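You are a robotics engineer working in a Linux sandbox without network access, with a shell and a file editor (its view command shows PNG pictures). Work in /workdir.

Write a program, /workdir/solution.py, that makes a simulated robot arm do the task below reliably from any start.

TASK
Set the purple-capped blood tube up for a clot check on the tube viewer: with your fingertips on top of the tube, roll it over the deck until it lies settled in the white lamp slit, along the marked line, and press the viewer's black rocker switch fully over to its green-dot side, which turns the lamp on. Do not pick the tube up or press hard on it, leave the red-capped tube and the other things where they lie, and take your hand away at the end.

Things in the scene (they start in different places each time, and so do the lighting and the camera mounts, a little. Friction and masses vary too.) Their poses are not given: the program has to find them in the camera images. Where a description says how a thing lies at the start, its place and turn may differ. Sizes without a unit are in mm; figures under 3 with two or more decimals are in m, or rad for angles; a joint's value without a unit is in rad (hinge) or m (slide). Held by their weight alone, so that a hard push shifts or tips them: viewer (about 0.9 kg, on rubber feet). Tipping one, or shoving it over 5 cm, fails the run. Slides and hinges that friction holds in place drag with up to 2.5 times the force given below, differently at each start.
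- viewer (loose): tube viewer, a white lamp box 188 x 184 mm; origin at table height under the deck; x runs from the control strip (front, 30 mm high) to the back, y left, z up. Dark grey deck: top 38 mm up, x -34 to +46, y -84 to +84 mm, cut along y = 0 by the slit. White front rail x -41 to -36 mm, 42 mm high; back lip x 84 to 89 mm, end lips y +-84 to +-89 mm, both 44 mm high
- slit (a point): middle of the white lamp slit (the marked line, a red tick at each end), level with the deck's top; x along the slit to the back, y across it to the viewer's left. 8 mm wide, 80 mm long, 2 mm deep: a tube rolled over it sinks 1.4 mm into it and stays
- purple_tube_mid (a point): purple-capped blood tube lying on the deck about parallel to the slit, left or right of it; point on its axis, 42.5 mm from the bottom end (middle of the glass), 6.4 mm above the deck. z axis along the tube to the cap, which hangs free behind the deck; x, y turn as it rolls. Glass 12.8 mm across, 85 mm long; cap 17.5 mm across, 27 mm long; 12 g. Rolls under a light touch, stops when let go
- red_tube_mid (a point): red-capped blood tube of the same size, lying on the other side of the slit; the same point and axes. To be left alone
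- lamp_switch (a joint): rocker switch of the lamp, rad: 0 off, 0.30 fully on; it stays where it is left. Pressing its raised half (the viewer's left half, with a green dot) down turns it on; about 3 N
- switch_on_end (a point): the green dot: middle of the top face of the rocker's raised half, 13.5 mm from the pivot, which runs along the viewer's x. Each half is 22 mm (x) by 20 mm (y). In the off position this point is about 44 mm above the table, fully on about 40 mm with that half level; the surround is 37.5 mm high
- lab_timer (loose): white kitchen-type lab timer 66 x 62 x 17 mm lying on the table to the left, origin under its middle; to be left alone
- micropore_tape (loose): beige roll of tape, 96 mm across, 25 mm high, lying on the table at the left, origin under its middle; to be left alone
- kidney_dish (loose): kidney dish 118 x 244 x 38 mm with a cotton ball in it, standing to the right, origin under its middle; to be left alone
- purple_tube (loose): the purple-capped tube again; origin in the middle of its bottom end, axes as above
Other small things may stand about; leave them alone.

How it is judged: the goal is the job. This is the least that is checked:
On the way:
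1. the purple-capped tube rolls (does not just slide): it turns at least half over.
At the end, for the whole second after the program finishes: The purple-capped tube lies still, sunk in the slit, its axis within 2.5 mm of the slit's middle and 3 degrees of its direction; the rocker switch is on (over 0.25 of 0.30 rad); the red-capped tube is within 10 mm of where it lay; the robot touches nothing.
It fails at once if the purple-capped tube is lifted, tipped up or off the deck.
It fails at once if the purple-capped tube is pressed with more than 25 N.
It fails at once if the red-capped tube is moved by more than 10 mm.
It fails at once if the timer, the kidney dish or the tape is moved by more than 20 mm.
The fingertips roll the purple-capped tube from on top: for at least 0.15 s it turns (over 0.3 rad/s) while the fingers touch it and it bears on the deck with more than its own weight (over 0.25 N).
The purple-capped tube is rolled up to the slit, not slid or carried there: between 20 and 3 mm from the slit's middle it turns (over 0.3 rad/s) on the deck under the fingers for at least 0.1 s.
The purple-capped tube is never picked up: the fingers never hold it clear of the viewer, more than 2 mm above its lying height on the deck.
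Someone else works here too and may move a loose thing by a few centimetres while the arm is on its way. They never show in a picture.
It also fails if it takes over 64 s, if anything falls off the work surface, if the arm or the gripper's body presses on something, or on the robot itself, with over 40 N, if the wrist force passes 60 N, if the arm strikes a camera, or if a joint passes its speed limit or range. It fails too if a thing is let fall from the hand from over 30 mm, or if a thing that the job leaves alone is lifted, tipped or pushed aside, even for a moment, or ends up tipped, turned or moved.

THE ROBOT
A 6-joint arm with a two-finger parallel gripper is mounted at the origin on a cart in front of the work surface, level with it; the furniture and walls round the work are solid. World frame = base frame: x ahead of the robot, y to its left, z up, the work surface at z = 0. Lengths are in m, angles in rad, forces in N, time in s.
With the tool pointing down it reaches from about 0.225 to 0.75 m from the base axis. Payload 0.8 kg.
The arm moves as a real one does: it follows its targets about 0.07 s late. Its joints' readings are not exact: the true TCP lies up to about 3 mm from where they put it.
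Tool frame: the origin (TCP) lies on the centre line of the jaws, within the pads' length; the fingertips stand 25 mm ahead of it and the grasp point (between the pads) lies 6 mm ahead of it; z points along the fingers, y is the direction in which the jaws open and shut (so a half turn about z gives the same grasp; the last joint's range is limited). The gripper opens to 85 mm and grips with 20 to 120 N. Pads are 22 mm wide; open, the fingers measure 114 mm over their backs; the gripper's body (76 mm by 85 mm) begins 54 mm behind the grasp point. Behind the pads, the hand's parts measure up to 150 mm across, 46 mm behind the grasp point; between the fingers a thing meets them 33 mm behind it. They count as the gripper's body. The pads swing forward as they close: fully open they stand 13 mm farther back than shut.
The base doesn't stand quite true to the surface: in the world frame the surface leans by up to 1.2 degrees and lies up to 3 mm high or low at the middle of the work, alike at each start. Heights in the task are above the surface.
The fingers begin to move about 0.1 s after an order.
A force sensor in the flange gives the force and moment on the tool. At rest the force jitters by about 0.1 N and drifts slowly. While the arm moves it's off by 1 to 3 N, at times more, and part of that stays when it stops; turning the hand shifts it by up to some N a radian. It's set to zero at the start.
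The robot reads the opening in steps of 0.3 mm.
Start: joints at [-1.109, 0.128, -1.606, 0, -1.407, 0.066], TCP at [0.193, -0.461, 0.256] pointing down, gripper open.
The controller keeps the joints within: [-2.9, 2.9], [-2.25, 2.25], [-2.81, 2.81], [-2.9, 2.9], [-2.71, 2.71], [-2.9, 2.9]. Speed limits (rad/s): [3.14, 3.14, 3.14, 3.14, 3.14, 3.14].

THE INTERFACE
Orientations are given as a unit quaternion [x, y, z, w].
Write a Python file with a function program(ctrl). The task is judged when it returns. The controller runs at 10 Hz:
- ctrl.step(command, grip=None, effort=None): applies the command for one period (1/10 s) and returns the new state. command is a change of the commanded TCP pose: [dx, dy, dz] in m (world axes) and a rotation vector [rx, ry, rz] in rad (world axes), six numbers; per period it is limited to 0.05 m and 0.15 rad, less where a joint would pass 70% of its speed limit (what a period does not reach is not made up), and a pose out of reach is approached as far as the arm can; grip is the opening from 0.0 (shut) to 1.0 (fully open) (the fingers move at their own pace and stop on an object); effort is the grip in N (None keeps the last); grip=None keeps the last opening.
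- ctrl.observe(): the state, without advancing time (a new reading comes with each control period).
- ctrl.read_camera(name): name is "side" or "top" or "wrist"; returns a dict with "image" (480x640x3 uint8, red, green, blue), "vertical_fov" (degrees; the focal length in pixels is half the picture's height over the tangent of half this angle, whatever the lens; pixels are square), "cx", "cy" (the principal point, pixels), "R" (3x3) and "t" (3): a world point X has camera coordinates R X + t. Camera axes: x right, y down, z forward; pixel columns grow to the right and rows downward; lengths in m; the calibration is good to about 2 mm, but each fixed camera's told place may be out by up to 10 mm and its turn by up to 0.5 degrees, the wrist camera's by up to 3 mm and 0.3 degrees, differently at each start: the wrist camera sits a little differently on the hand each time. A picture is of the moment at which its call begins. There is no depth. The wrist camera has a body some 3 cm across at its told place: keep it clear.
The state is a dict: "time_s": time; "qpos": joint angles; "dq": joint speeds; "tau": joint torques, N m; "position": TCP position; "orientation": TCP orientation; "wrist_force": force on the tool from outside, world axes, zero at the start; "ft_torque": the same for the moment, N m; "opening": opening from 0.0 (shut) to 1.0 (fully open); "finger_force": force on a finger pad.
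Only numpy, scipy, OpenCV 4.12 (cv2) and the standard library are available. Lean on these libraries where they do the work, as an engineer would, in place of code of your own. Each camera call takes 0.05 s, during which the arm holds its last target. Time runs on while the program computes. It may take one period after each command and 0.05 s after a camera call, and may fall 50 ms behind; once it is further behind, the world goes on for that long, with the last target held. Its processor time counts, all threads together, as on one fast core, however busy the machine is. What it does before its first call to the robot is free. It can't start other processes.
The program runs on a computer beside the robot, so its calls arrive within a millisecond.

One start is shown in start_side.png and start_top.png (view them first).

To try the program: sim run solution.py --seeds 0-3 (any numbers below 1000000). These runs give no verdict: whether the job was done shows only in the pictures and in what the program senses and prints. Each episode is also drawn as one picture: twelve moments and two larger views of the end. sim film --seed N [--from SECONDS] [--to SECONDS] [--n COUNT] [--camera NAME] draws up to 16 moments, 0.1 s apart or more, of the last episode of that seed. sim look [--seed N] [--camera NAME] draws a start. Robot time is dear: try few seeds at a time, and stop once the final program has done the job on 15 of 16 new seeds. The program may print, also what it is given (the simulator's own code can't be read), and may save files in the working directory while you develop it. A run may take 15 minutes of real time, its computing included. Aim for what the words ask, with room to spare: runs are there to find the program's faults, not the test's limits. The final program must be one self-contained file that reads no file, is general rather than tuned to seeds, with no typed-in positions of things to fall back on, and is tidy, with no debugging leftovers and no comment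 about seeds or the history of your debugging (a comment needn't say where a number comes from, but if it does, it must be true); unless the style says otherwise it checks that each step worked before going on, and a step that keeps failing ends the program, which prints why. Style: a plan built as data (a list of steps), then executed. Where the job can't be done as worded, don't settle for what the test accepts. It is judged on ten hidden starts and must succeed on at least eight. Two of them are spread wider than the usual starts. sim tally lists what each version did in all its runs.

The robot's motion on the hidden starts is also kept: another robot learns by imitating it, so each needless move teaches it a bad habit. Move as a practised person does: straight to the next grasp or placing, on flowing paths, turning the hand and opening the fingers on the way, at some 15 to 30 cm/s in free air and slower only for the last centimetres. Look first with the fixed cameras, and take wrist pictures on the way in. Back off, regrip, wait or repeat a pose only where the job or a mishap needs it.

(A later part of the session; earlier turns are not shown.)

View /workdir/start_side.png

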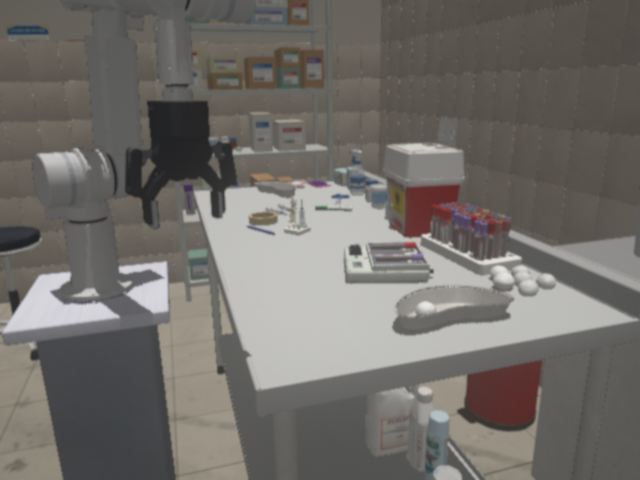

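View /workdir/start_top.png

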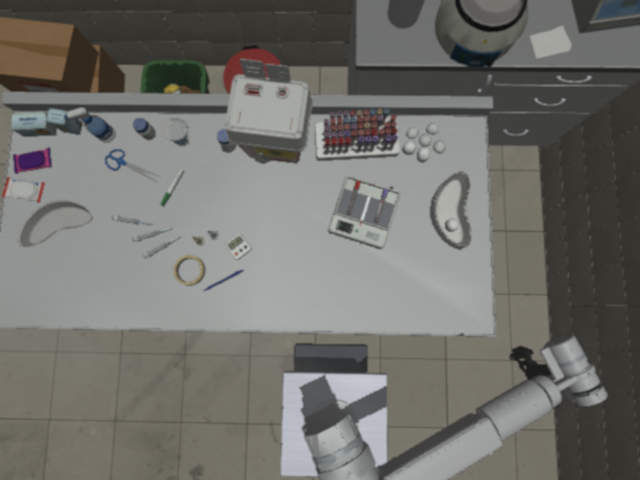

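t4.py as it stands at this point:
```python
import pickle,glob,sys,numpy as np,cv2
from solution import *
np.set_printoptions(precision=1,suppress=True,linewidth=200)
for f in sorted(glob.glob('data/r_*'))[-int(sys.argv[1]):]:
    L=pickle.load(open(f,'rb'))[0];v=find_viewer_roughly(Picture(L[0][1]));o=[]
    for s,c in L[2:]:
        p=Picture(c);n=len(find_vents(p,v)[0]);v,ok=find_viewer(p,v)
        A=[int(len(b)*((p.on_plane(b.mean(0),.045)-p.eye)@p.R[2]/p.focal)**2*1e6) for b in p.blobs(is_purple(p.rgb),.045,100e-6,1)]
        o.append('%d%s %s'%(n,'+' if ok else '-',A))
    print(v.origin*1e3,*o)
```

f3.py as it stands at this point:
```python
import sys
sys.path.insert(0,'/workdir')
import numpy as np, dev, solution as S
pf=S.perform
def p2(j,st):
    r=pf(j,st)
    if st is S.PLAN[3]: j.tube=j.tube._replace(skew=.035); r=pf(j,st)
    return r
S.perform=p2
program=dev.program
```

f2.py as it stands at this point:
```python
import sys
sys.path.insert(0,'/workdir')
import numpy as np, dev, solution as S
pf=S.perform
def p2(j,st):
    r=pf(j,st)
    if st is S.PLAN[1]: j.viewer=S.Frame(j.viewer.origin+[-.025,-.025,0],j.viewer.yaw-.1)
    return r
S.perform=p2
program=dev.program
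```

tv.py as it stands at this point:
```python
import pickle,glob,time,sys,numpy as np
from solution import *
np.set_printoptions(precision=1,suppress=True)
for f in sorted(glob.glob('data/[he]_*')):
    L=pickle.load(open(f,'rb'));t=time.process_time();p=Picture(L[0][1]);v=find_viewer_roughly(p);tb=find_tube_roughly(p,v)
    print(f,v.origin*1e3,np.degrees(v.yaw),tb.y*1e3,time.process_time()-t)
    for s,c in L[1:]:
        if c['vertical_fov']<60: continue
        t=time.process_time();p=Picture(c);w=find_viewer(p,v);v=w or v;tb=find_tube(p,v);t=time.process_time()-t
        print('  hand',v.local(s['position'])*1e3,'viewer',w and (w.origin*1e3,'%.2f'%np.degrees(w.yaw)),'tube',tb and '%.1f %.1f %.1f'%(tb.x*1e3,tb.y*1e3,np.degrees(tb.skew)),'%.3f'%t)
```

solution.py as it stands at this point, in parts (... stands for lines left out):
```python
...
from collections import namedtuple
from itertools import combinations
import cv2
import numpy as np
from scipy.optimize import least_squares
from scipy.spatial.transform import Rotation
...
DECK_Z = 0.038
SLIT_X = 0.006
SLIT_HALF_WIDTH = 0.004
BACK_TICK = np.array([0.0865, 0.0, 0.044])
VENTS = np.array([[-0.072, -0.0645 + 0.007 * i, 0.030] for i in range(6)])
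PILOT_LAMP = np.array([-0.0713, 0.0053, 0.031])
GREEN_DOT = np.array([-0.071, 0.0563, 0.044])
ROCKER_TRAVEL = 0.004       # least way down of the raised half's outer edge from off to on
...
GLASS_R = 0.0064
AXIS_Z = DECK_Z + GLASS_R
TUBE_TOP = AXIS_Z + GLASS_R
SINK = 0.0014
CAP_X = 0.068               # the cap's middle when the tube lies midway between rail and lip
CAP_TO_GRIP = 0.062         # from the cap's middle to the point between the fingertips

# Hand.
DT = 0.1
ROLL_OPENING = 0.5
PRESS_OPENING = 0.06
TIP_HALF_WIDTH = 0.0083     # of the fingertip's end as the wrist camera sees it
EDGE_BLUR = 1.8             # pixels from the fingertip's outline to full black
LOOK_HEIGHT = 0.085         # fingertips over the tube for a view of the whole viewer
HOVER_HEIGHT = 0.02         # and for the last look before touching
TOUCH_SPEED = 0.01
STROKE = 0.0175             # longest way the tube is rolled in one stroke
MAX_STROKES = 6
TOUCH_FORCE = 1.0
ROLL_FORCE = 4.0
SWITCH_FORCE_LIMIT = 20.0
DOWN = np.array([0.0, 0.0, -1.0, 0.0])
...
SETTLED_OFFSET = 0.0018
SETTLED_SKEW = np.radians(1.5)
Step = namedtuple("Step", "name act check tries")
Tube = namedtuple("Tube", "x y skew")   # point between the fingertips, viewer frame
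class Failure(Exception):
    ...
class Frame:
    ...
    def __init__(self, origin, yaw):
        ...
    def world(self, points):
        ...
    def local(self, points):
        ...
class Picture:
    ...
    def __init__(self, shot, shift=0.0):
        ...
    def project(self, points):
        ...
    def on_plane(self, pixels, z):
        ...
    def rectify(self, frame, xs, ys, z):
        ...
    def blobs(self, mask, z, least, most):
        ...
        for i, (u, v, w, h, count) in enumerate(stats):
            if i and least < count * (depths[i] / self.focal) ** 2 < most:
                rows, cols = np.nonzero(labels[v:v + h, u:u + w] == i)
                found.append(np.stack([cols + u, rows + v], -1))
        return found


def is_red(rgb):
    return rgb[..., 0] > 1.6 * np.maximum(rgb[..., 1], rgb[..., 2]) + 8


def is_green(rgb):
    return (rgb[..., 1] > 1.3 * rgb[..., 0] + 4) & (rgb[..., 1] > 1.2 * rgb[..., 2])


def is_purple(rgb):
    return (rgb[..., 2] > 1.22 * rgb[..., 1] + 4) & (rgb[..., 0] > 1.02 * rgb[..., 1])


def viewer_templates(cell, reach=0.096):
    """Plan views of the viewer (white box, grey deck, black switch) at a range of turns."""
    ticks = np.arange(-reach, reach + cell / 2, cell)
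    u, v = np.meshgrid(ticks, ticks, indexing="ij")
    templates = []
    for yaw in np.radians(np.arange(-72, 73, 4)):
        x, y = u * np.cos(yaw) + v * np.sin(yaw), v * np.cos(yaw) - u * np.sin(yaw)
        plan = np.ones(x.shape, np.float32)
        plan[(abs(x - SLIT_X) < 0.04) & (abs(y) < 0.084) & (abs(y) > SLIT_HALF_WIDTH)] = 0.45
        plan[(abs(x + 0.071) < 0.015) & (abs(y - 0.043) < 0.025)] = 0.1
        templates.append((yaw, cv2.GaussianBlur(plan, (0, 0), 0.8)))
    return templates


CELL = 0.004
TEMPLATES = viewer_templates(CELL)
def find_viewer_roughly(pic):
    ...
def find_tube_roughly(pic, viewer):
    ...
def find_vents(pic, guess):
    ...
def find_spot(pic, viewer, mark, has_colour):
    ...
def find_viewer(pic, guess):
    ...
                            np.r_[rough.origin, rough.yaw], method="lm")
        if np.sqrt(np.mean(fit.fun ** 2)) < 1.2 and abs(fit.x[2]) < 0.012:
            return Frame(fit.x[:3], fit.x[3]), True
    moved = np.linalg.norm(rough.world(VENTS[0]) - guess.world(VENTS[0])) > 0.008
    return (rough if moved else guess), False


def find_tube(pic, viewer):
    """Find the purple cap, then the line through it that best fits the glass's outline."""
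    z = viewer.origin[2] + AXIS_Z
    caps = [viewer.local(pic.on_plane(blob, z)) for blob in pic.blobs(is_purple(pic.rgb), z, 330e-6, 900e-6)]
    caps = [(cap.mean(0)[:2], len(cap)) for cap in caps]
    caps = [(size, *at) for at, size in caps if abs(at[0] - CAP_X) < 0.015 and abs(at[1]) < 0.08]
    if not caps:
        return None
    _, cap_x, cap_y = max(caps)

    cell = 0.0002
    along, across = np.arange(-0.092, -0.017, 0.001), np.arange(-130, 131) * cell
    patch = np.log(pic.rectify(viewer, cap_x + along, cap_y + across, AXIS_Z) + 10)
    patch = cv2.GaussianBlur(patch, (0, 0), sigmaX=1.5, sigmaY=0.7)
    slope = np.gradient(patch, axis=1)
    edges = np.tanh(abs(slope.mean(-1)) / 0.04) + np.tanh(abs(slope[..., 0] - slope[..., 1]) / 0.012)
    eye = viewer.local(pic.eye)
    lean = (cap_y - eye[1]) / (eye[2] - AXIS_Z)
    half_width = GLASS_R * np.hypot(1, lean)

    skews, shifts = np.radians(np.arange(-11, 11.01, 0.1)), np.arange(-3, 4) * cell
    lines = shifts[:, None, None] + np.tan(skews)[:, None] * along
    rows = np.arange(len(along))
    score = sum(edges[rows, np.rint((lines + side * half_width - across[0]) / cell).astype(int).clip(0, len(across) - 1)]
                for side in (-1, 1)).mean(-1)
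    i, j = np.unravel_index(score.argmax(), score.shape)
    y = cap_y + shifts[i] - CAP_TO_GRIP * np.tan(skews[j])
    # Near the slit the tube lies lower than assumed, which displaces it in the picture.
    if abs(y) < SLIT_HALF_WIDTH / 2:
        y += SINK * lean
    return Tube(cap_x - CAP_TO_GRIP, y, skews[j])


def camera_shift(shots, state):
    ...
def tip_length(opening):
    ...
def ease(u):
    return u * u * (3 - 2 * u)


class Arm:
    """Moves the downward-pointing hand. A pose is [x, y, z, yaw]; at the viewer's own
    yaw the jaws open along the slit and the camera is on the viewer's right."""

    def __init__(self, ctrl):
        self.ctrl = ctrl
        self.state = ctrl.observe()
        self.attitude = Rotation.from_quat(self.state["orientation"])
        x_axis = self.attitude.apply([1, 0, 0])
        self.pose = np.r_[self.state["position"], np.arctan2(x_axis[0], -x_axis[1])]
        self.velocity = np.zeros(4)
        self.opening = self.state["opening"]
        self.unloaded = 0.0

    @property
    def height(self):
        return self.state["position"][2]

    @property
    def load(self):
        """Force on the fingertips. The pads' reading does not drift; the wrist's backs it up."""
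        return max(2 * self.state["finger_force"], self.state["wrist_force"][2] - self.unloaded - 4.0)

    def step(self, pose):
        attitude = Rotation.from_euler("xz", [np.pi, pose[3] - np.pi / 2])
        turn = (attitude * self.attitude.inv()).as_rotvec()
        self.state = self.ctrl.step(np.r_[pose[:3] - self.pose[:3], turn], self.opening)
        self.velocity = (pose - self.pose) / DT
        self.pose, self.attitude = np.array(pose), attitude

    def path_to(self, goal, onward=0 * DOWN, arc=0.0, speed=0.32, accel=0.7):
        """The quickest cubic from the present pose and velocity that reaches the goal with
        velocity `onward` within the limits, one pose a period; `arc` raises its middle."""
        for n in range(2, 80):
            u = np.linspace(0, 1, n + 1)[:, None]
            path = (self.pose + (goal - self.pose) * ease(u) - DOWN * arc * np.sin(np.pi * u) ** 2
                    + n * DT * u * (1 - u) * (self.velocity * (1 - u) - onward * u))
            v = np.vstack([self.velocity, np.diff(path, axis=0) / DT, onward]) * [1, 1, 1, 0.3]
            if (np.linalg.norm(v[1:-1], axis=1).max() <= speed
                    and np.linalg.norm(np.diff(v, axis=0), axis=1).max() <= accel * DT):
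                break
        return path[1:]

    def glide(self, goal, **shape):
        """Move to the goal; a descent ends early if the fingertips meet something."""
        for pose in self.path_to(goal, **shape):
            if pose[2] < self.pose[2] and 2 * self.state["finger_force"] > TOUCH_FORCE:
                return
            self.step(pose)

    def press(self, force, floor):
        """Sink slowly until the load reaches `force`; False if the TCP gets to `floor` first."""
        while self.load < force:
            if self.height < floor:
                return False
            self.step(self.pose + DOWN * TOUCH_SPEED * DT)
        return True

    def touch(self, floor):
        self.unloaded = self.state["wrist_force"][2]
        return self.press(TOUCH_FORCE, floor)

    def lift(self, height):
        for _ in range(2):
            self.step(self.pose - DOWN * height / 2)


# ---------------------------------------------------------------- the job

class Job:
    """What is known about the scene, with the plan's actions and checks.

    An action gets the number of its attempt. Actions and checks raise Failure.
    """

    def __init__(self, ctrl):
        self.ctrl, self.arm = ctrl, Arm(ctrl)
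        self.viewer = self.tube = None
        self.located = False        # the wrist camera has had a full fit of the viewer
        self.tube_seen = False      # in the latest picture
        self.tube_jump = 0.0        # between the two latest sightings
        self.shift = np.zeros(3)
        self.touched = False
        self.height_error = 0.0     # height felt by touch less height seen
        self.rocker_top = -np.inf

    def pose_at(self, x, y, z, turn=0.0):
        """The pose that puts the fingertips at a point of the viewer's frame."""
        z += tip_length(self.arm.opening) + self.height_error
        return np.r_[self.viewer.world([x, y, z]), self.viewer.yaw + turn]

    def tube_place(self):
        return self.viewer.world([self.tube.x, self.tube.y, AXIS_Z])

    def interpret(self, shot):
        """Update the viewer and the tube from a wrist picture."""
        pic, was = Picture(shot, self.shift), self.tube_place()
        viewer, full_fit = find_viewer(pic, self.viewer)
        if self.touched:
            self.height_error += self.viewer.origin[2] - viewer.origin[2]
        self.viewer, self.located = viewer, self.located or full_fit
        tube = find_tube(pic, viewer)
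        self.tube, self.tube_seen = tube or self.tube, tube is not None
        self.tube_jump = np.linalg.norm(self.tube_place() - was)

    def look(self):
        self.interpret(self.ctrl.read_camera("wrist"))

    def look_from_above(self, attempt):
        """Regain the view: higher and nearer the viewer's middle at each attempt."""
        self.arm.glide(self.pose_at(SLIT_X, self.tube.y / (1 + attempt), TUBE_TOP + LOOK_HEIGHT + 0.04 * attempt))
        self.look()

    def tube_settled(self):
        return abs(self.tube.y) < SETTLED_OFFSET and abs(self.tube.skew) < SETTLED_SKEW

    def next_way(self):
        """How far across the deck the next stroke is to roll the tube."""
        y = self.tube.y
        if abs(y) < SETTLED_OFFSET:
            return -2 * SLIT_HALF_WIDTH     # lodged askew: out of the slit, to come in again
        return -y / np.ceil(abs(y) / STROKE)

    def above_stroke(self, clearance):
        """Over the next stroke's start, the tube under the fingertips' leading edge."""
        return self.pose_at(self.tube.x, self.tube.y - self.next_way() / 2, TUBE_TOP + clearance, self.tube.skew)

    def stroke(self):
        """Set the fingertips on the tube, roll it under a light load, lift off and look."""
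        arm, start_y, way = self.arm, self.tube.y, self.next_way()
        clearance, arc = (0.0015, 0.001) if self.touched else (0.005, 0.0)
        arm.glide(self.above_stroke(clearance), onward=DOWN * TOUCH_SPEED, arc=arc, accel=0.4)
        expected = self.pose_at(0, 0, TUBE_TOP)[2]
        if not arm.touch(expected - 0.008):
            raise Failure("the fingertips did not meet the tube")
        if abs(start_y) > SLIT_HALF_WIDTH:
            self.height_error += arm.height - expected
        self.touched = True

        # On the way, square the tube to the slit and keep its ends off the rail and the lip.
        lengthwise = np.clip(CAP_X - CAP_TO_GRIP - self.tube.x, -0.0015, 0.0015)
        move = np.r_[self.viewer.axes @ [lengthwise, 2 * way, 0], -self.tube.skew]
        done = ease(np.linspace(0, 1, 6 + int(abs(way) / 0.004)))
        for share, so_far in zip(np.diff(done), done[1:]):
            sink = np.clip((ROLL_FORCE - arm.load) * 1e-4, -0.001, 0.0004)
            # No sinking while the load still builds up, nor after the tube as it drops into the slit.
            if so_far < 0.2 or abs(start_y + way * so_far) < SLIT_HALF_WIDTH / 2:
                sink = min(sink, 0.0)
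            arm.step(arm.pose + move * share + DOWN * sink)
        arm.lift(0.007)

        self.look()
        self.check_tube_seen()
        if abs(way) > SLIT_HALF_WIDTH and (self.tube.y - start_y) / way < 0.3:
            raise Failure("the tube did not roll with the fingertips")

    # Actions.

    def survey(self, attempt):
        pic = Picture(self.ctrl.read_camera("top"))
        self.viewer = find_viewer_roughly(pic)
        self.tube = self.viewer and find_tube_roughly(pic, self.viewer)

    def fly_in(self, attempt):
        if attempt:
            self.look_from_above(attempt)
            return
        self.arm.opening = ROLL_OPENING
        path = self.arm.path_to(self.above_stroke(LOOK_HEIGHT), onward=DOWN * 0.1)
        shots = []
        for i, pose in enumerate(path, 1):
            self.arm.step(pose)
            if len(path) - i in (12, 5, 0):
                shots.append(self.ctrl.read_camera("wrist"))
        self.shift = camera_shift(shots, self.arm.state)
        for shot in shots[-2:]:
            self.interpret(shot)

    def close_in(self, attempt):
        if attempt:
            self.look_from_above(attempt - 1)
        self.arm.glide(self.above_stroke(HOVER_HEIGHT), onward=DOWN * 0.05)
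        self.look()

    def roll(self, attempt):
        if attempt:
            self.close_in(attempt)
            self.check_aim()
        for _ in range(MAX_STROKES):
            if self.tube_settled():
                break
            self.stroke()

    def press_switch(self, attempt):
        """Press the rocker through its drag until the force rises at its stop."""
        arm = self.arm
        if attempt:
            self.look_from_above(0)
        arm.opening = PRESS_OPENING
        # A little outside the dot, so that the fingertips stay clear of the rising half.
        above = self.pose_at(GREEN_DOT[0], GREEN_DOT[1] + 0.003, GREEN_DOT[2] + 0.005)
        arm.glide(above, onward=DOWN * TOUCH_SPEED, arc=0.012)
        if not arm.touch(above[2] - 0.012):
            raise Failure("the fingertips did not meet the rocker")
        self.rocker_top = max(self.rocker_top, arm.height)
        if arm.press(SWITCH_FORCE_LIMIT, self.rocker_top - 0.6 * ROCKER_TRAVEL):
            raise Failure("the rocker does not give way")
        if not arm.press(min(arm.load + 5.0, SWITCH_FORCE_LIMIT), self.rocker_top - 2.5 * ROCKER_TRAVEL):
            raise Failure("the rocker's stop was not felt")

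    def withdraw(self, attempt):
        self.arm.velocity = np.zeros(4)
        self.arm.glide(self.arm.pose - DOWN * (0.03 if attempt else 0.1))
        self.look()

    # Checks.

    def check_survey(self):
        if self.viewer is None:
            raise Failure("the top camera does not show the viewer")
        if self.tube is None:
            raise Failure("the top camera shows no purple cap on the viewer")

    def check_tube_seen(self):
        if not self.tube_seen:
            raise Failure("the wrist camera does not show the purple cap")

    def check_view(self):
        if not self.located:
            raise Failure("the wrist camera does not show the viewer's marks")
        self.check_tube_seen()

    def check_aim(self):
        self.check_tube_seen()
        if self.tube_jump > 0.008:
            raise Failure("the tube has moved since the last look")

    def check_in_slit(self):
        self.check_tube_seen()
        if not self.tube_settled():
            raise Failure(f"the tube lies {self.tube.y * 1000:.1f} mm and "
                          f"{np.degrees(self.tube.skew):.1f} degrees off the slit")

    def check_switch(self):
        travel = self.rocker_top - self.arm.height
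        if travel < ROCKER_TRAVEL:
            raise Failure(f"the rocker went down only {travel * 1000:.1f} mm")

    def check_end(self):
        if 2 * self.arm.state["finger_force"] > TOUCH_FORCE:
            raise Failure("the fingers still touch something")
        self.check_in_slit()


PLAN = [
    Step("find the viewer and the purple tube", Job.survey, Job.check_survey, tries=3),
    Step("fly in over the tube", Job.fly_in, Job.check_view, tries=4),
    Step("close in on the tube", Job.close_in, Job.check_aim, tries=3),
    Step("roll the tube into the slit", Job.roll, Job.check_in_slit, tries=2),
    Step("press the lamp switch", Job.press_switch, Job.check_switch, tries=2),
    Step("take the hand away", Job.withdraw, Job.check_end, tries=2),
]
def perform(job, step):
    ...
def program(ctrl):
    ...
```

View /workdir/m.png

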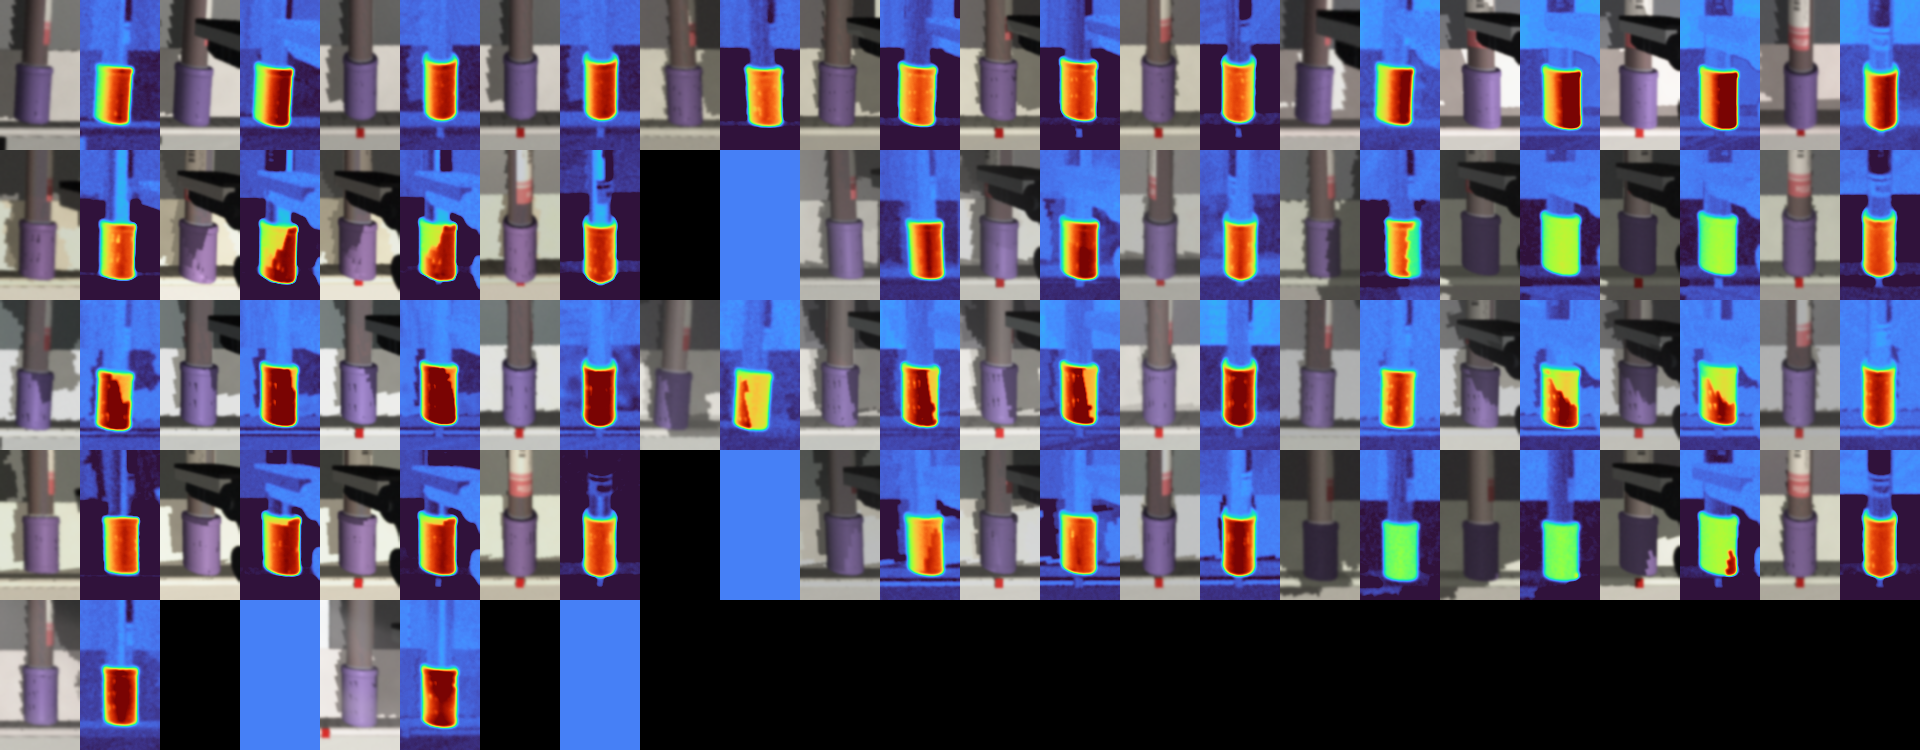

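```bash
cd /workdir; python3 - <<'E'
s=open('solution.py').read()
def rep(a,b):
    global s
    assert s.count(a)==1,a
    s=s.replace(a,b)
i=s.index("def is_red");j=s.index("def viewer_templates")
s=s[:i]+'''# Colours are told by differences between channels, which glare on the lens leaves as they are.

def is_red(rgb):
    return rgb[..., 0] - np.maximum(rgb[..., 1], rgb[..., 2]) > 30 + 0.15 * rgb[..., 1]


def is_green(rgb):
    return rgb[..., 1] - np.maximum(rgb[..., 0], rgb[..., 2]) > 18


def purpleness(rgb):
    return np.where(rgb[..., 0] > rgb[..., 1], rgb[..., 2] - rgb[..., 1], 0)


'''+s[j:]
i=s.index("def find_tube(pic");j=s.index("    cell = 0.0002")
s=s[:i]+'''def find_cap(pic, viewer):
    """The purple cap's middle (x, y) on the viewer: a whole cap's worth of purple in the channel."""
    z = viewer.origin[2] + AXIS_Z
    purple = purpleness(cv2.blur(pic.rgb, (3, 3)))
    for level in (13, 20, 8, 30):
        for blob in pic.blobs(purple > level, z, 370e-6, 640e-6):
            x, y, _ = viewer.local(pic.on_plane(blob, z)).mean(0)
            if abs(x - CAP_X) < 0.012 and abs(y) < 0.08:
                return x, y
    return None


def find_tube(pic, viewer):
    """Find the purple cap, then the line through it that best fits the glass's outline."""
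    cap = find_cap(pic, viewer)
    if cap is None:
        return None
    cap_x, cap_y = cap

'''+s[j:]
rep('''        if attempt:
            self.look_from_above(attempt - 1)
        self.arm.glide(self.above_stroke(HOVER''','''        if not self.tube_seen:
            self.look_from_above(attempt)
        self.arm.glide(self.above_stroke(HOVER''')
rep('''        if attempt:
            self.close_in(attempt)
            self.check_aim()
''','''        if attempt:
            self.look_from_above(0)
            self.close_in(attempt)
            self.check_aim()
''')
rep('''        arm.lift(0.007)

        self.look()
''','''        arm.lift(0.007)

        self.tube = self.tube._replace(y=start_y + way)
        self.look()
''')
rep("Job.check_in_slit, tries=2),\n    Step(\"press","Job.check_in_slit, tries=4),\n    Step(\"press")
open('solution.py','w').write(s)
E
cat > t4.py <<'E'
import pickle,glob,sys,numpy as np,cv2,time
from solution import *
np.set_printoptions(precision=1,suppress=True,linewidth=200)
T=[]
for f in sorted(glob.glob('data/r_*'))[-int(sys.argv[1]):]:
    L=pickle.load(open(f,'rb'))[0];v=find_viewer_roughly(Picture(L[0][1]));o=[]
    for s,c in L[2:]:
        t0=time.process_time();p=Picture(c);v,ok=find_viewer(p,v);t=find_tube(p,v);T.append(time.process_time()-t0)
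        A=[int(len(b)*((p.on_plane(b.mean(0),.045)-p.eye)@p.R[2]/p.focal)**2*1e6) for b in p.blobs(purpleness(cv2.blur(p.rgb,(3,3)))>13,.045,200e-6,1)]
        o.append('%s%s %s |'%('+' if ok else '-',A[:2],t and '%.1f %.1f %.1f'%(t.x*1e3,t.y*1e3,np.degrees(t.skew))))
    print(*o)
print(np.mean(T),max(T))
E
python3 t4.py 20
```

```text
+[449] 6.1 -46.6 -2.8 | +[449] 5.1 -46.7 -3.3 | +[451] 5.0 -46.9 -3.1 | -[474] 5.8 -46.8 -3.3 | +[488] 5.3 -30.6 -2.0 | +[491] 3.6 -14.3 -1.0 | +[478] 2.3 0.8 -0.4 | +[473] 3.2 0.2 -0.0 | +[469] 3.2 0.3 -0.0 |
+[449] 6.1 -46.6 -2.8 | +[449] 5.1 -46.7 -3.3 | +[451] 5.0 -46.9 -3.1 | -[473] 5.7 -46.8 -3.3 | -[492] 4.9 -32.0 -3.3 | +[487] 2.4 -15.8 -3.4 | +[476] 1.6 0.8 -0.2 | +[475] 2.4 -0.1 -0.4 | +[469] 2.3 -0.0 -0.0 |
+[426] 6.4 -38.3 1.7 | +[439] 6.1 -38.6 2.1 | -[439] 5.8 -38.3 2.1 | +[455] 5.2 -25.3 -1.6 | +[453] 4.1 -14.4 -0.5 | +[447] 2.7 0.6 -0.2 | +[450] 3.8 0.8 -0.6 |
+[457] 5.6 54.1 -2.1 | +[457] 5.2 53.7 -2.8 | +[462] 5.4 53.7 -2.5 | +[477] 6.8 38.6 0.6 | +[479] 7.7 25.8 0.2 | +[486] 8.1 13.7 -0.0 | +[474] 7.0 0.4 -0.0 | +[470] 7.5 -0.3 -0.0 |
+[427] 8.4 45.8 -0.9 | +[418] 8.2 46.2 -1.3 | +[424] 8.6 46.2 -1.5 | +[448] 9.2 29.9 -1.2 | +[448] 9.6 15.0 -1.6 | +[435] 8.3 0.8 -0.4 | -[440] 9.3 -0.3 0.4 |
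+[431] 8.2 56.1 3.3 | +[313] None | +[431] 7.6 56.5 2.7 | +[451] 7.5 56.9 2.5 | +[468] 7.8 42.6 -1.0 | +[471] 8.0 29.7 -1.2 | +[469] 8.2 14.8 -1.7 | +[463] 7.3 0.0 0.1 | +[453] 7.9 -0.1 -0.4 |
+[393] 8.3 50.3 1.4 | +[413] 7.0 50.0 1.3 | +[421] 7.5 50.0 1.4 | +[467] 5.0 33.0 0.4 | +[464] 5.9 16.5 -0.5 | +[445] 5.1 0.9 -0.1 | +[464] 5.9 0.6 -0.0 |
+[487] 7.8 -43.5 -2.9 | +[475] 7.9 -43.4 -2.9 | -[477] 8.0 -43.4 -2.7 | +[491] 5.3 -29.8 -1.0 | +[493] 5.1 -14.8 -0.2 | +[487] 4.6 0.6 -0.4 | +[503] 5.5 0.5 -0.0 |
+[463] 8.0 -41.5 -4.5 | +[447] 7.8 -41.8 -3.6 | -[453] 8.3 -41.9 -3.5 | +[470] 5.5 -28.9 -0.7 | +[470] 4.8 -14.5 -0.0 | +[458] 4.5 0.5 -0.0 | +[482] 5.3 0.7 -0.0 |
+[438] 7.1 42.5 -1.9 | +[438] 7.0 42.0 -1.1 | +[441] 7.3 42.2 -1.2 | +[451] 6.6 27.2 -0.3 | +[449] 6.6 14.2 -0.8 | +[435] 5.2 0.7 -0.4 | +[450] 6.1 0.5 -0.2 |
+[455] 5.9 47.1 0.5 | +[451] 5.2 47.1 0.2 | +[474] 5.8 47.2 -0.0 | +[497] 5.1 30.9 0.3 | +[499] 5.4 16.1 -0.1 | +[485] 5.2 0.9 -0.2 | +[470] 6.1 0.1 -0.6 |
-[450] 5.6 -45.4 2.8 | -[] None | +[440] 4.7 -41.1 2.3 | -[466] 5.5 -40.9 2.1 | +[463] 6.3 -27.5 1.4 | +[465] 6.4 -13.6 0.8 | +[462] 4.7 0.5 -0.0 | +[479] 5.5 0.6 -0.1 |
+[416] 8.8 50.2 -0.0 | +[398] 8.4 49.9 0.3 | +[454] 9.2 50.0 0.7 | +[407] 8.5 49.9 0.8 | +[432] 8.6 50.1 0.3 | +[470] 7.1 32.4 0.4 | +[468] 6.0 16.6 -0.9 | +[458] 5.2 0.5 0.2 | +[464] 6.0 -0.0 -0.5 |
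+[386] 6.8 52.3 -0.6 | +[451] 5.5 52.2 0.1 | +[451] 6.1 52.3 0.3 | +[435] 6.0 33.6 0.1 | +[451] 5.4 33.6 -0.5 | +[451] 5.8 33.8 -0.6 | +[430] 6.6 17.5 -0.1 | +[455] 5.7 17.3 -0.3 | +[451] 6.1 17.3 -0.0 | +[421] 5.1 0.3 -0.1 |
0.019183428171171146 0.02240139699999988
```

```bash
cd /workdir; sim run f3.py --seeds 19; sim run f2.py --seeds 20
```

```text
seed 19: ran (18.3 s)
  peaks (forces smoothed over 0.04 s; joint_speed as a share of its limit): {'wrist_N': 16.98, 'joint_speed': 0.31}
  printed:
    top [558. 112.   0.] -16 50
    t=3.80 1 [556.4 104.4  -2.8] -17.8 tube 1 6.8 52.3 -0.6 herr 0.0 shift -0.4
    t=3.80 1 [555.4 103.1  -3.3] -17.8 tube 1 5.5 52.2 0.1 herr 0.0 shift -0.4
    t=4.35 1 [554.9 102.9  -3.2] -17.8 tube 1 6.0 51.9 -0.1 herr 0.0 shift -0.4
      loads [0.1, 4.1, 6.9, 9.1, 8.6, 6.9, 5.8, 5.2, 4.8, 4.6, 4.2, 0.0]
    t=6.40 1 [555.5 102.8  -1.6] -17.7 tube 1 6.3 33.8 0.3 herr -0.8 shift -0.4
      loads [0.1, 2.2, 4.8, 8.2, 7.9, 6.3, 5.4, 5.0, 5.2, 4.8, 5.0, 0.1]
    t=8.35 1 [555.6 102.9  -1.6] -17.6 tube 1 6.4 17.0 0.1 herr -0.2 shift -0.4
      loads [0.0, 4.0, 7.8, 9.1, 9.6, 7.5, 6.1, 5.4, 4.0]
      loads [1.4]
    t=10.40 1 [555.8 102.9  -1.5] -17.6 tube 1 4.5 0.2 0.7 herr -0.6 shift -0.4
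      loads [3.3, 6.8, 7.5, 5.5, 5.4, 5.8, 5.4, 5.1, 0.8]
    t=12.25 1 [555.8 102.9  -1.7] -17.6 tube 1 6.3 0.0 1.0 herr -0.4 shift -0.4
    roll the tube into the slit, try 1 of 4: the tube did not roll with the fingertips
    t=13.00 1 [555.9 103.   -1.7] -17.6 tube 1 5.8 0.3 -0.9 herr -0.3 shift -0.4
    t=13.75 1 [555.7 102.9  -3.1] -17.7 tube 1 6.1 0.3 -0.7 herr 1.1 shift -0.4
    rocker top 43.6 travel 5.2
      loads [4.6, 5.3, 5.9, 6.2, 6.3, 6.4, 8.3, 14.9, 10.1]
    t=17.00 1 [555.2 102.3  -0.8] -17.8 tube 1 6.7 0.3 -0.0 herr -1.3 shift -0.4
    Done: the switch is over and the tube lies 0.3 mm and -0.0 degrees from the slit's middle line.
seed 19 drawn, picture: /workdir/pics/film_20_19.png
1 run
seed 20: ran (15.0 s)
  peaks (forces smoothed over 0.04 s; joint_speed as a share of its limit): {'wrist_N': 21.14, 'joint_speed': 0.27}
  printed:
    top [542. -16.   0.] 4 46
    t=3.20 1 [545.7  -1.5   1.4] 1.1 tube 1 6.4 43.7 3.2 herr 0.0 shift -0.6
    t=3.20 1 [545.1  -1.6   1. ] 1.1 tube 1 5.8 43.6 3.3 herr 0.0 shift -0.6
    t=3.85 1 [545.   -2.    1.5] 1.0 tube 1 6.4 43.7 3.4 herr 0.0 shift -0.6
    close in on the tube, try 1 of 3: the tube has moved since the last look
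    t=4.60 1 [544.7  -1.9   1.1] 1.0 tube 1 6.0 43.6 3.1 herr 0.0 shift -0.6
      loads [0.1, 6.8, 9.0, 9.8, 4.9, 4.2, 4.5, 4.9, 5.1, 4.9]
    t=6.75 1 [544.8  -2.    1.3] 1.0 tube 1 5.9 29.1 -0.1 herr -1.3 shift -0.6
      loads [5.3, 7.3, 8.7, 7.5, 6.0, 5.0, 4.6, 4.1, 3.6]
    t=8.60 1 [544.8  -2.    1.3] 1.1 tube 1 6.0 14.6 -0.1 herr -1.0 shift -0.6
      loads [4.8, 7.0, 8.9, 9.3, 6.7, 5.6, 5.0, 0.0]
    t=10.45 1 [545.   -1.9   1.2] 1.2 tube 1 5.4 0.4 -0.2 herr -0.6 shift -0.6
    rocker top 43.6 travel 5.5
      loads [5.1, 6.0, 6.9, 7.4, 7.5, 6.9, 10.5, 18.3, 12.3]
    t=13.70 1 [545.4  -2.3   2.1] 1.2 tube 1 6.0 0.3 -0.3 herr -1.5 shift -0.6
    Done: the switch is over and the tube lies 0.3 mm and -0.3 degrees from the slit's middle line.
seed 20 drawn, picture: /workdir/pics/film_21_20.png
1 run
```

```bash
cd /workdir; python3 - <<'E'
s=open('solution.py').read()
def rep(a,b):
    global s
    assert s.count(a)==1,a
    s=s.replace(a,b)
rep("return -2 * SLIT_HALF_WIDTH     # lodged askew: out of the slit, to come in again","return -SLIT_HALF_WIDTH     # lodged askew: a short roll works it into the slit")
rep("arm.load + 5.0","arm.load + 4.0")
rep("# Tube.\n","# Tube.\n")
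rep("EDGE_BLUR = 1.8             # pixels from the fingertip's outline to full black\n","EDGE_BLUR = 1.8             # pixels from the fingertip's outline to full black\n")
open('solution.py','w').write(s)
E
python3 -m pyflakes solution.py 2>&1 | head; sed -n 1,65p solution.py; sim run solution.py --seeds 100-107
```

```text
"""Roll the purple-capped tube into the viewer's lamp slit and switch the lamp on.

The top camera gives a rough place, the wrist camera the exact one. The two
fingertips rest on the glass, spread along it. A rolling tube moves half as far
as the hand and so runs off the fingertips after some 2 cm: the way to the slit
is covered in a few equal strokes, and a slight turn of the hand during a stroke
steers the tube parallel to the slit. Lengths are in m, angles in rad, forces in N.
"""
from collections import namedtuple
from itertools import combinations

import cv2
import numpy as np
from scipy.optimize import least_squares
from scipy.spatial.transform import Rotation

cv2.setNumThreads(1)

# Viewer, in its own frame.
DECK_Z = 0.038
SLIT_X = 0.006
SLIT_HALF_WIDTH = 0.004
BACK_TICK = np.array([0.0865, 0.0, 0.044])
VENTS = np.array([[-0.072, -0.0645 + 0.007 * i, 0.030] for i in range(6)])
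PILOT_LAMP = np.array([-0.0713, 0.0053, 0.031])
GREEN_DOT = np.array([-0.071, 0.0563, 0.044])
ROCKER_TRAVEL = 0.004       # least way down of the raised half's outer edge from off to on

# Tube.
GLASS_R = 0.0064
AXIS_Z = DECK_Z + GLASS_R
TUBE_TOP = AXIS_Z + GLASS_R
SINK = 0.0014
CAP_X = 0.068               # the cap's middle when the tube lies midway between rail and lip
CAP_TO_GRIP = 0.062         # from the cap's middle to the point between the fingertips

# Hand.
DT = 0.1
ROLL_OPENING = 0.5
PRESS_OPENING = 0.06
TIP_HALF_WIDTH = 0.0083     # of the fingertip's end as the wrist camera sees it
EDGE_BLUR = 1.8             # pixels from the fingertip's outline to full black
LOOK_HEIGHT = 0.085         # fingertips over the tube for a view of the whole viewer
HOVER_HEIGHT = 0.02         # and for the last look before touching
TOUCH_SPEED = 0.01
STROKE = 0.0175             # longest way the tube is rolled in one stroke
MAX_STROKES = 6
TOUCH_FORCE = 1.0
ROLL_FORCE = 4.0
SWITCH_FORCE_LIMIT = 20.0
DOWN = np.array([0.0, 0.0, -1.0, 0.0])

# What counts as settled in the slit.
SETTLED_OFFSET = 0.0018
SETTLED_SKEW = np.radians(1.5)

Step = namedtuple("Step", "name act check tries")
Tube = namedtuple("Tube", "x y skew")   # point between the fingertips, viewer frame


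class Failure(Exception):
    """A step did not work; the message says why."""


class Frame:
seed 100: ran (14.85 s)
  peaks (forces smoothed over 0.04 s; joint_speed as a share of its limit): {'wrist_N': 15.56, 'joint_speed': 0.3}
  printed:
    Done: the switch is over and the tube lies -0.0 mm and 0.3 degrees from the slit's middle line.
seed 101: ran (15.4 s)
  peaks (forces smoothed over 0.04 s; joint_speed as a share of its limit): {'wrist_N': 16.49, 'joint_speed': 0.25}
  printed:
    Done: the switch is over and the tube lies 0.6 mm and -0.4 degrees from the slit's middle line.
seed 102: ran (15.2 s)
  peaks (forces smoothed over 0.04 s; joint_speed as a share of its limit): {'wrist_N': 14.44, 'joint_speed': 0.29}
  printed:
    Done: the switch is over and the tube lies -0.1 mm and -0.1 degrees from the slit's middle line.
seed 103: ran (14.05 s)
  peaks (forces smoothed over 0.04 s; joint_speed as a share of its limit): {'wrist_N': 14.86, 'joint_speed': 0.23}
  printed:
    Done: the switch is over and the tube lies 0.3 mm and -0.4 degrees from the slit's middle line.
seed 104: ran (14.85 s)
  peaks (forces smoothed over 0.04 s; joint_speed as a share of its limit): {'wrist_N': 13.36, 'joint_speed': 0.32}
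  printed:
    Done: the switch is over and the tube lies 0.1 mm and -0.3 degrees from the slit's middle line.
seed 105: ran (14.55 s)
  peaks (forces smoothed over 0.04 s; joint_speed as a share of its limit): {'wrist_N': 13.43, 'joint_speed': 0.27}
  printed:
    Done: the switch is over and the tube lies 0.1 mm and -0.3 degrees from the slit's middle line.
seed 106: ran (13.55 s)
  peaks (forces smoothed over 0.04 s; joint_speed as a share of its limit): {'wrist_N': 13.15, 'joint_speed': 0.25}
  printed:
    Done: the switch is over and the tube lies 0.3 mm and -0.4 degrees from the slit's middle line.
seed 107: ran (12.95 s)
  peaks (forces smoothed over 0.04 s; joint_speed as a share of its limit): {'wrist_N': 15.85, 'joint_speed': 0.23}
  printed:
    Done: the switch is over and the tube lies 0.8 mm and -0.4 degrees from the slit's middle line.
seed 100 drawn, picture: /workdir/pics/film_29_100.png
seed 101 drawn, picture: /workdir/pics/film_29_101.png
seed 102 drawn, picture: /workdir/pics/film_29_102.png
seed 103 drawn, picture: /workdir/pics/film_29_103.png
seed 104 drawn, picture: /workdir/pics/film_29_104.png
seed 105 drawn, picture: /workdir/pics/film_29_105.png
seed 106 drawn, picture: /workdir/pics/film_29_106.png
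seed 107 drawn, picture: /workdir/pics/film_29_107.png
8 run
```

View /workdir/pics/film_29_101.png

```bash
cd /workdir; python3 - <<'E'
import pickle,glob,numpy as np
from solution import *
for f in sorted(glob.glob('data/r_*'))[-12:]:
    L,S=pickle.load(open(f,'rb'));v=find_viewer_roughly(Picture(L[0][1]));o=[]
    for s,c in L[2:]:
        p=Picture(c);v,ok=find_viewer(p,v);z=v.origin[2]+AXIS_Z
        for b in p.blobs(is_red(p.rgb),z,380e-6,700e-6):
            q=v.local(p.on_plane(b,z)).mean(0)
            if ok and abs(q[0]-CAP_X)<.012:o.append(q[1]*1e3)
    print('red y first/last %.1f %.1f'%(o[0],o[-1]))
P=np.array([r['position'] for a,r in S]);t=np.array([r['time_s'] for a,r in S])
print(np.round(np.linalg.norm(np.diff(P,axis=0),axis=1)/np.diff(t)*100).astype(int))
E
```

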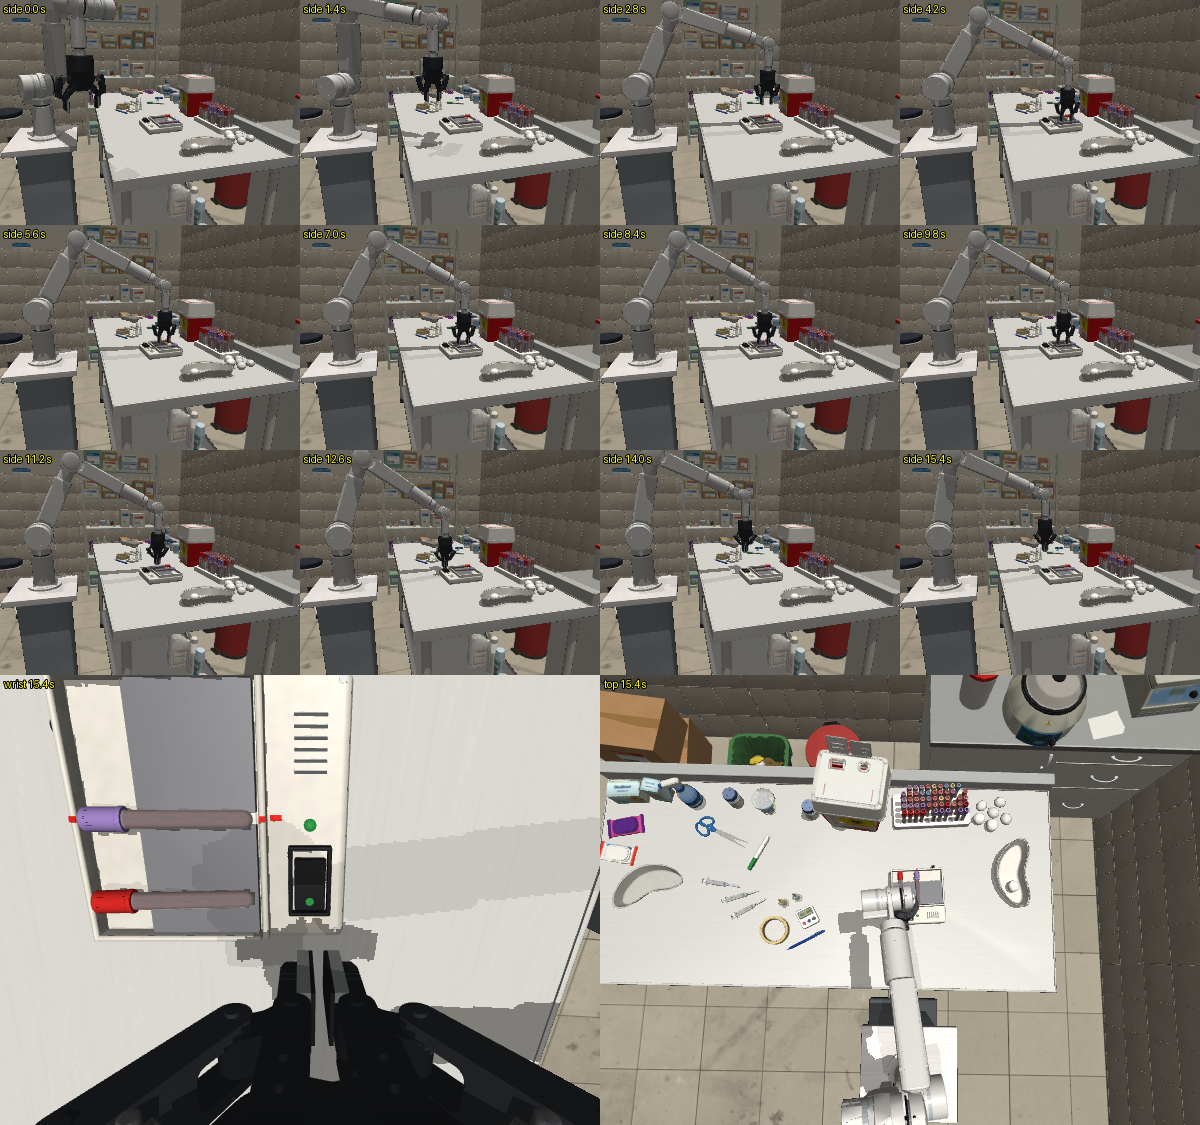

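```text
red y first/last -51.4 -50.7
red y first/last -53.8 -54.7
red y first/last -52.5 -52.6
red y first/last 44.4 44.4
red y first/last 59.2 59.2
red y first/last -36.5 -36.8
red y first/last -54.5 -55.1
red y first/last 42.8 42.9
red y first/last -51.3 -51.8
red y first/last -42.3 -41.9
red y first/last -42.3 -42.3
red y first/last -52.3 -52.3
[ 3  7 11 14 17 19 21 24 25 27 28 29 30 30 30 30 30 20 27 28 26 25 23 21
 13 15 15 12 10  7 10 14 14 12 10  4  3  5  8  9  7  4  3  5  7  3  1  1
  1  1  1  1  0  0  2  4  5  6  5  4  3  1  3  3  3  4  5  4  3  1  1  0
  2  4  5  5  5  5  3  1  3  3  2  4  5  5  3  1  1  0  2  4  5  5  5  4
  3  1  4  3  6 12 16 17 17 16 14  9  3  1  1  1  1  1  1  1  1  1  1  1
  1  0  0  3 10 15 17 17 15 12  7]
```

```bash
cd /workdir; sim run solution.py --seeds 108-115 | grep -v drawn; python3 -c "
import cv2,glob,numpy as np
ims=[cv2.imread(sorted(glob.glob('pics/film_*_%d.png'%s))[-1])[675:975,20:420] for s in range(100,116)]
cv2.imwrite('m.png',np.vstack([np.hstack(ims[i:i+4]) for i in range(0,16,4)]))"; sim tally | tail -20
```

View /workdir/m.png

```text
seed 108: ran (14.05 s)
  peaks (forces smoothed over 0.04 s; joint_speed as a share of its limit): {'wrist_N': 12.24, 'joint_speed': 0.27}
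  printed:
    Done: the switch is over and the tube lies -0.5 mm and 0.5 degrees from the slit's middle line.
seed 109: ran (14.05 s)
  peaks (forces smoothed over 0.04 s; joint_speed as a share of its limit): {'wrist_N': 14.66, 'joint_speed': 0.32}
  printed:
    Done: the switch is over and the tube lies 0.7 mm and -0.1 degrees from the slit's middle line.
seed 110: ran (16.2 s)
  peaks (forces smoothed over 0.04 s; joint_speed as a share of its limit): {'wrist_N': 12.11, 'joint_speed': 0.26}
  printed:
    Done: the switch is over and the tube lies -0.2 mm and -0.0 degrees from the slit's middle line.
seed 111: ran (13.85 s)
  peaks (forces smoothed over 0.04 s; joint_speed as a share of its limit): {'wrist_N': 17.16, 'joint_speed': 0.25}
  printed:
    Done: the switch is over and the tube lies 0.4 mm and -0.1 degrees from the slit's middle line.
seed 112: ran (15.15 s)
  peaks (forces smoothed over 0.04 s; joint_speed as a share of its limit): {'wrist_N': 15.93, 'joint_speed': 0.29}
  printed:
    Done: the switch is over and the tube lies 0.4 mm and -0.0 degrees from the slit's middle line.
seed 113: ran (13.25 s)
  peaks (forces smoothed over 0.04 s; joint_speed as a share of its limit): {'wrist_N': 13.03, 'joint_speed': 0.23}
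  printed:
    Done: the switch is over and the tube lies 0.5 mm and -0.0 degrees from the slit's middle line.
seed 114: ran (13.45 s)
  peaks (forces smoothed over 0.04 s; joint_speed as a share of its limit): {'wrist_N': 16.25, 'joint_speed': 0.25}
  printed:
    Done: the switch is over and the tube lies 0.0 mm and -0.5 degrees from the slit's middle line.
seed 115: ran (13.35 s)
  peaks (forces smoothed over 0.04 s; joint_speed as a share of its limit): {'wrist_N': 14.65, 'joint_speed': 0.24}
  printed:
    Done: the switch is over and the tube lies 0.3 mm and -0.4 degrees from the slit's middle line.
8 run
version 1, probe.py: 1 runs, on seeds 0; peak wrist force 0 N, highest fall 0 mm, largest shift of a thing to be left alone 0 mm
version 2, probe.py: 2 runs, on seeds 0-1; peak wrist force 1 N, highest fall 0 mm, largest shift of a thing to be left alone 0 mm
version 3, exp1.py: 1 runs, on seeds 2; peak wrist force 8 N, highest fall 0 mm, largest shift of a thing to be left alone 0 mm
version 4, exp2.py: 1 runs, on seeds 2; peak wrist force 5 N, highest fall 0 mm, largest shift of a thing to be left alone 0 mm
version 5, dev.py: 1 runs, on seeds 2; peak wrist force 11 N, highest fall 0 mm, largest shift of a thing to be left alone 0 mm
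version 6, dev0.py: 1 runs, on seeds 2; peak wrist force 11 N, highest fall 0 mm, largest shift of a thing to be left alone 0 mm
version 7, dev.py: 8 runs, on seeds 8-15; peak wrist force 18 N, highest fall 0 mm, largest shift of a thing to be left alone 1 mm
version 8, f1.py: 2 runs, on seeds 16-17; peak wrist force 18 N, highest fall 0 mm, largest shift of a thing to be left alone 0 mm
version 9, f2.py: 2 runs, on seeds 18,20; peak wrist force 21 N, highest fall 0 mm, largest shift of a thing to be left alone 1 mm
version 10, f3.py: 2 runs, on seeds 19; peak wrist force 17 N, highest fall 0 mm, largest shift of a thing to be left alone 0 mm
version 11, solution.py as it stands: 16 runs, on seeds 100-115; peak wrist force 17 N, highest fall 0 mm, largest shift of a thing to be left alone 1 mm
```

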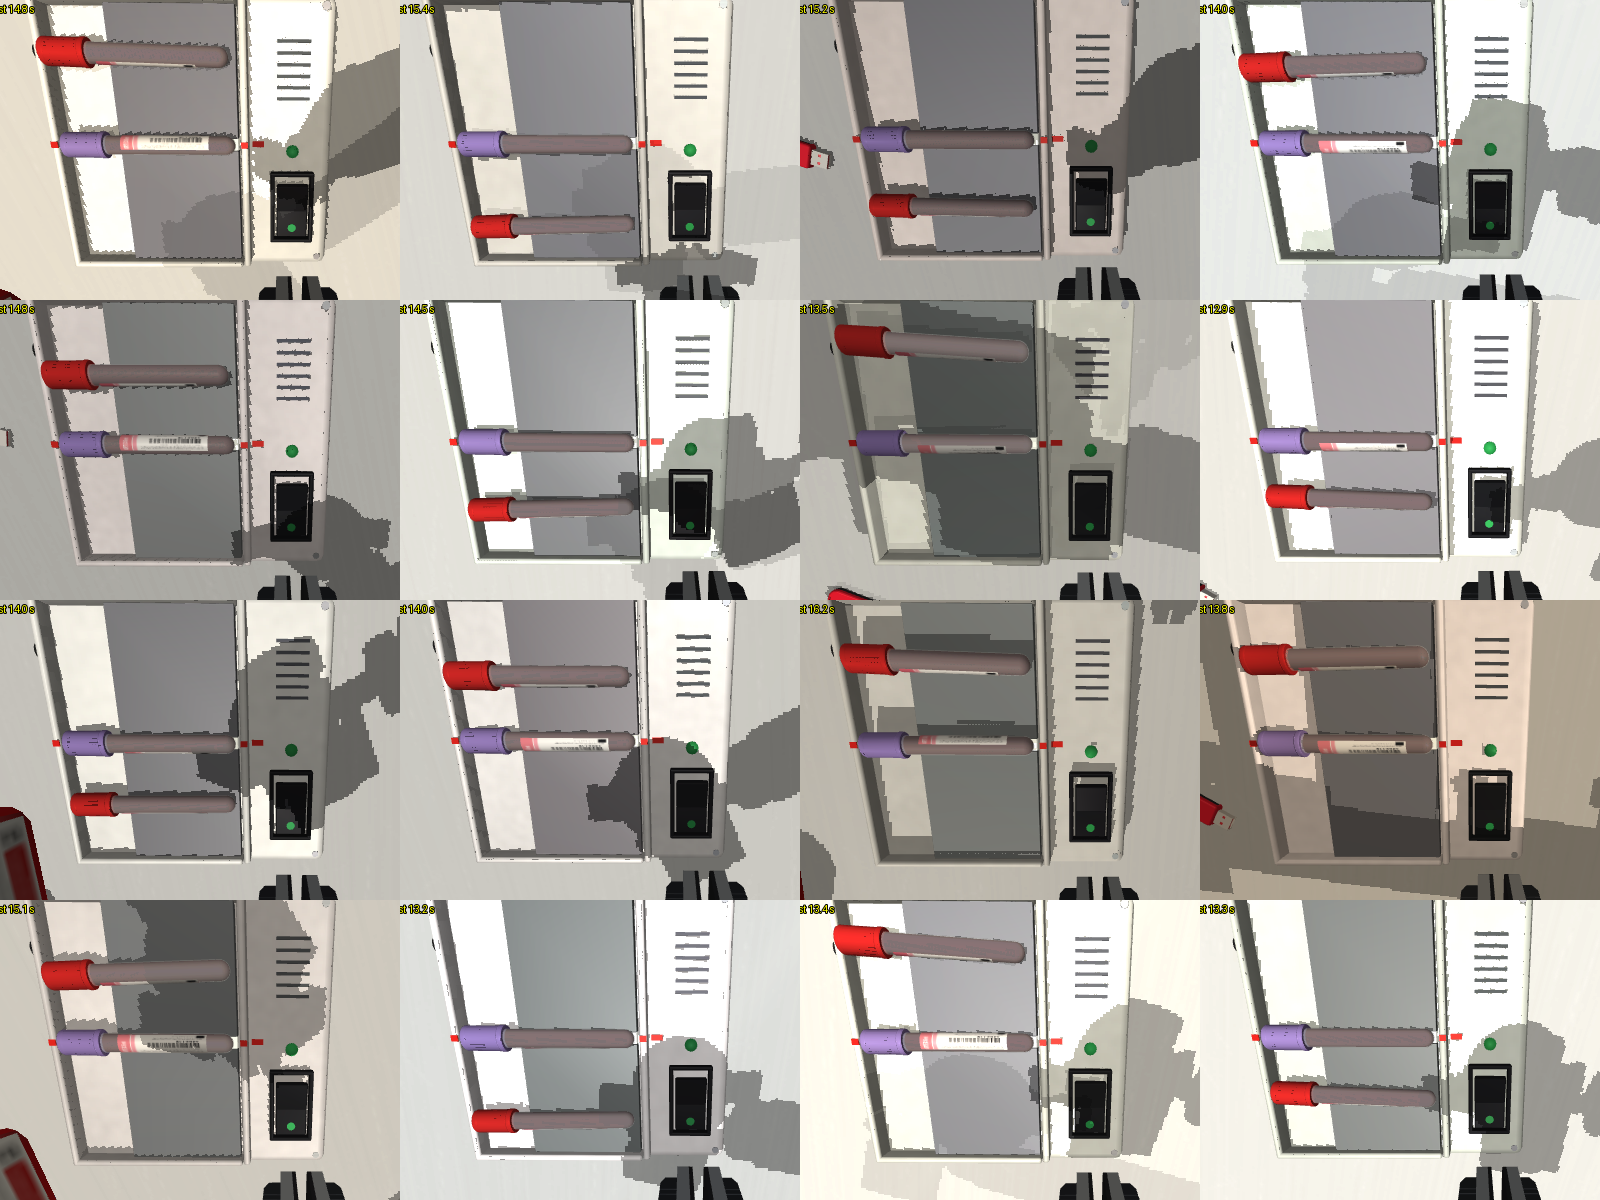

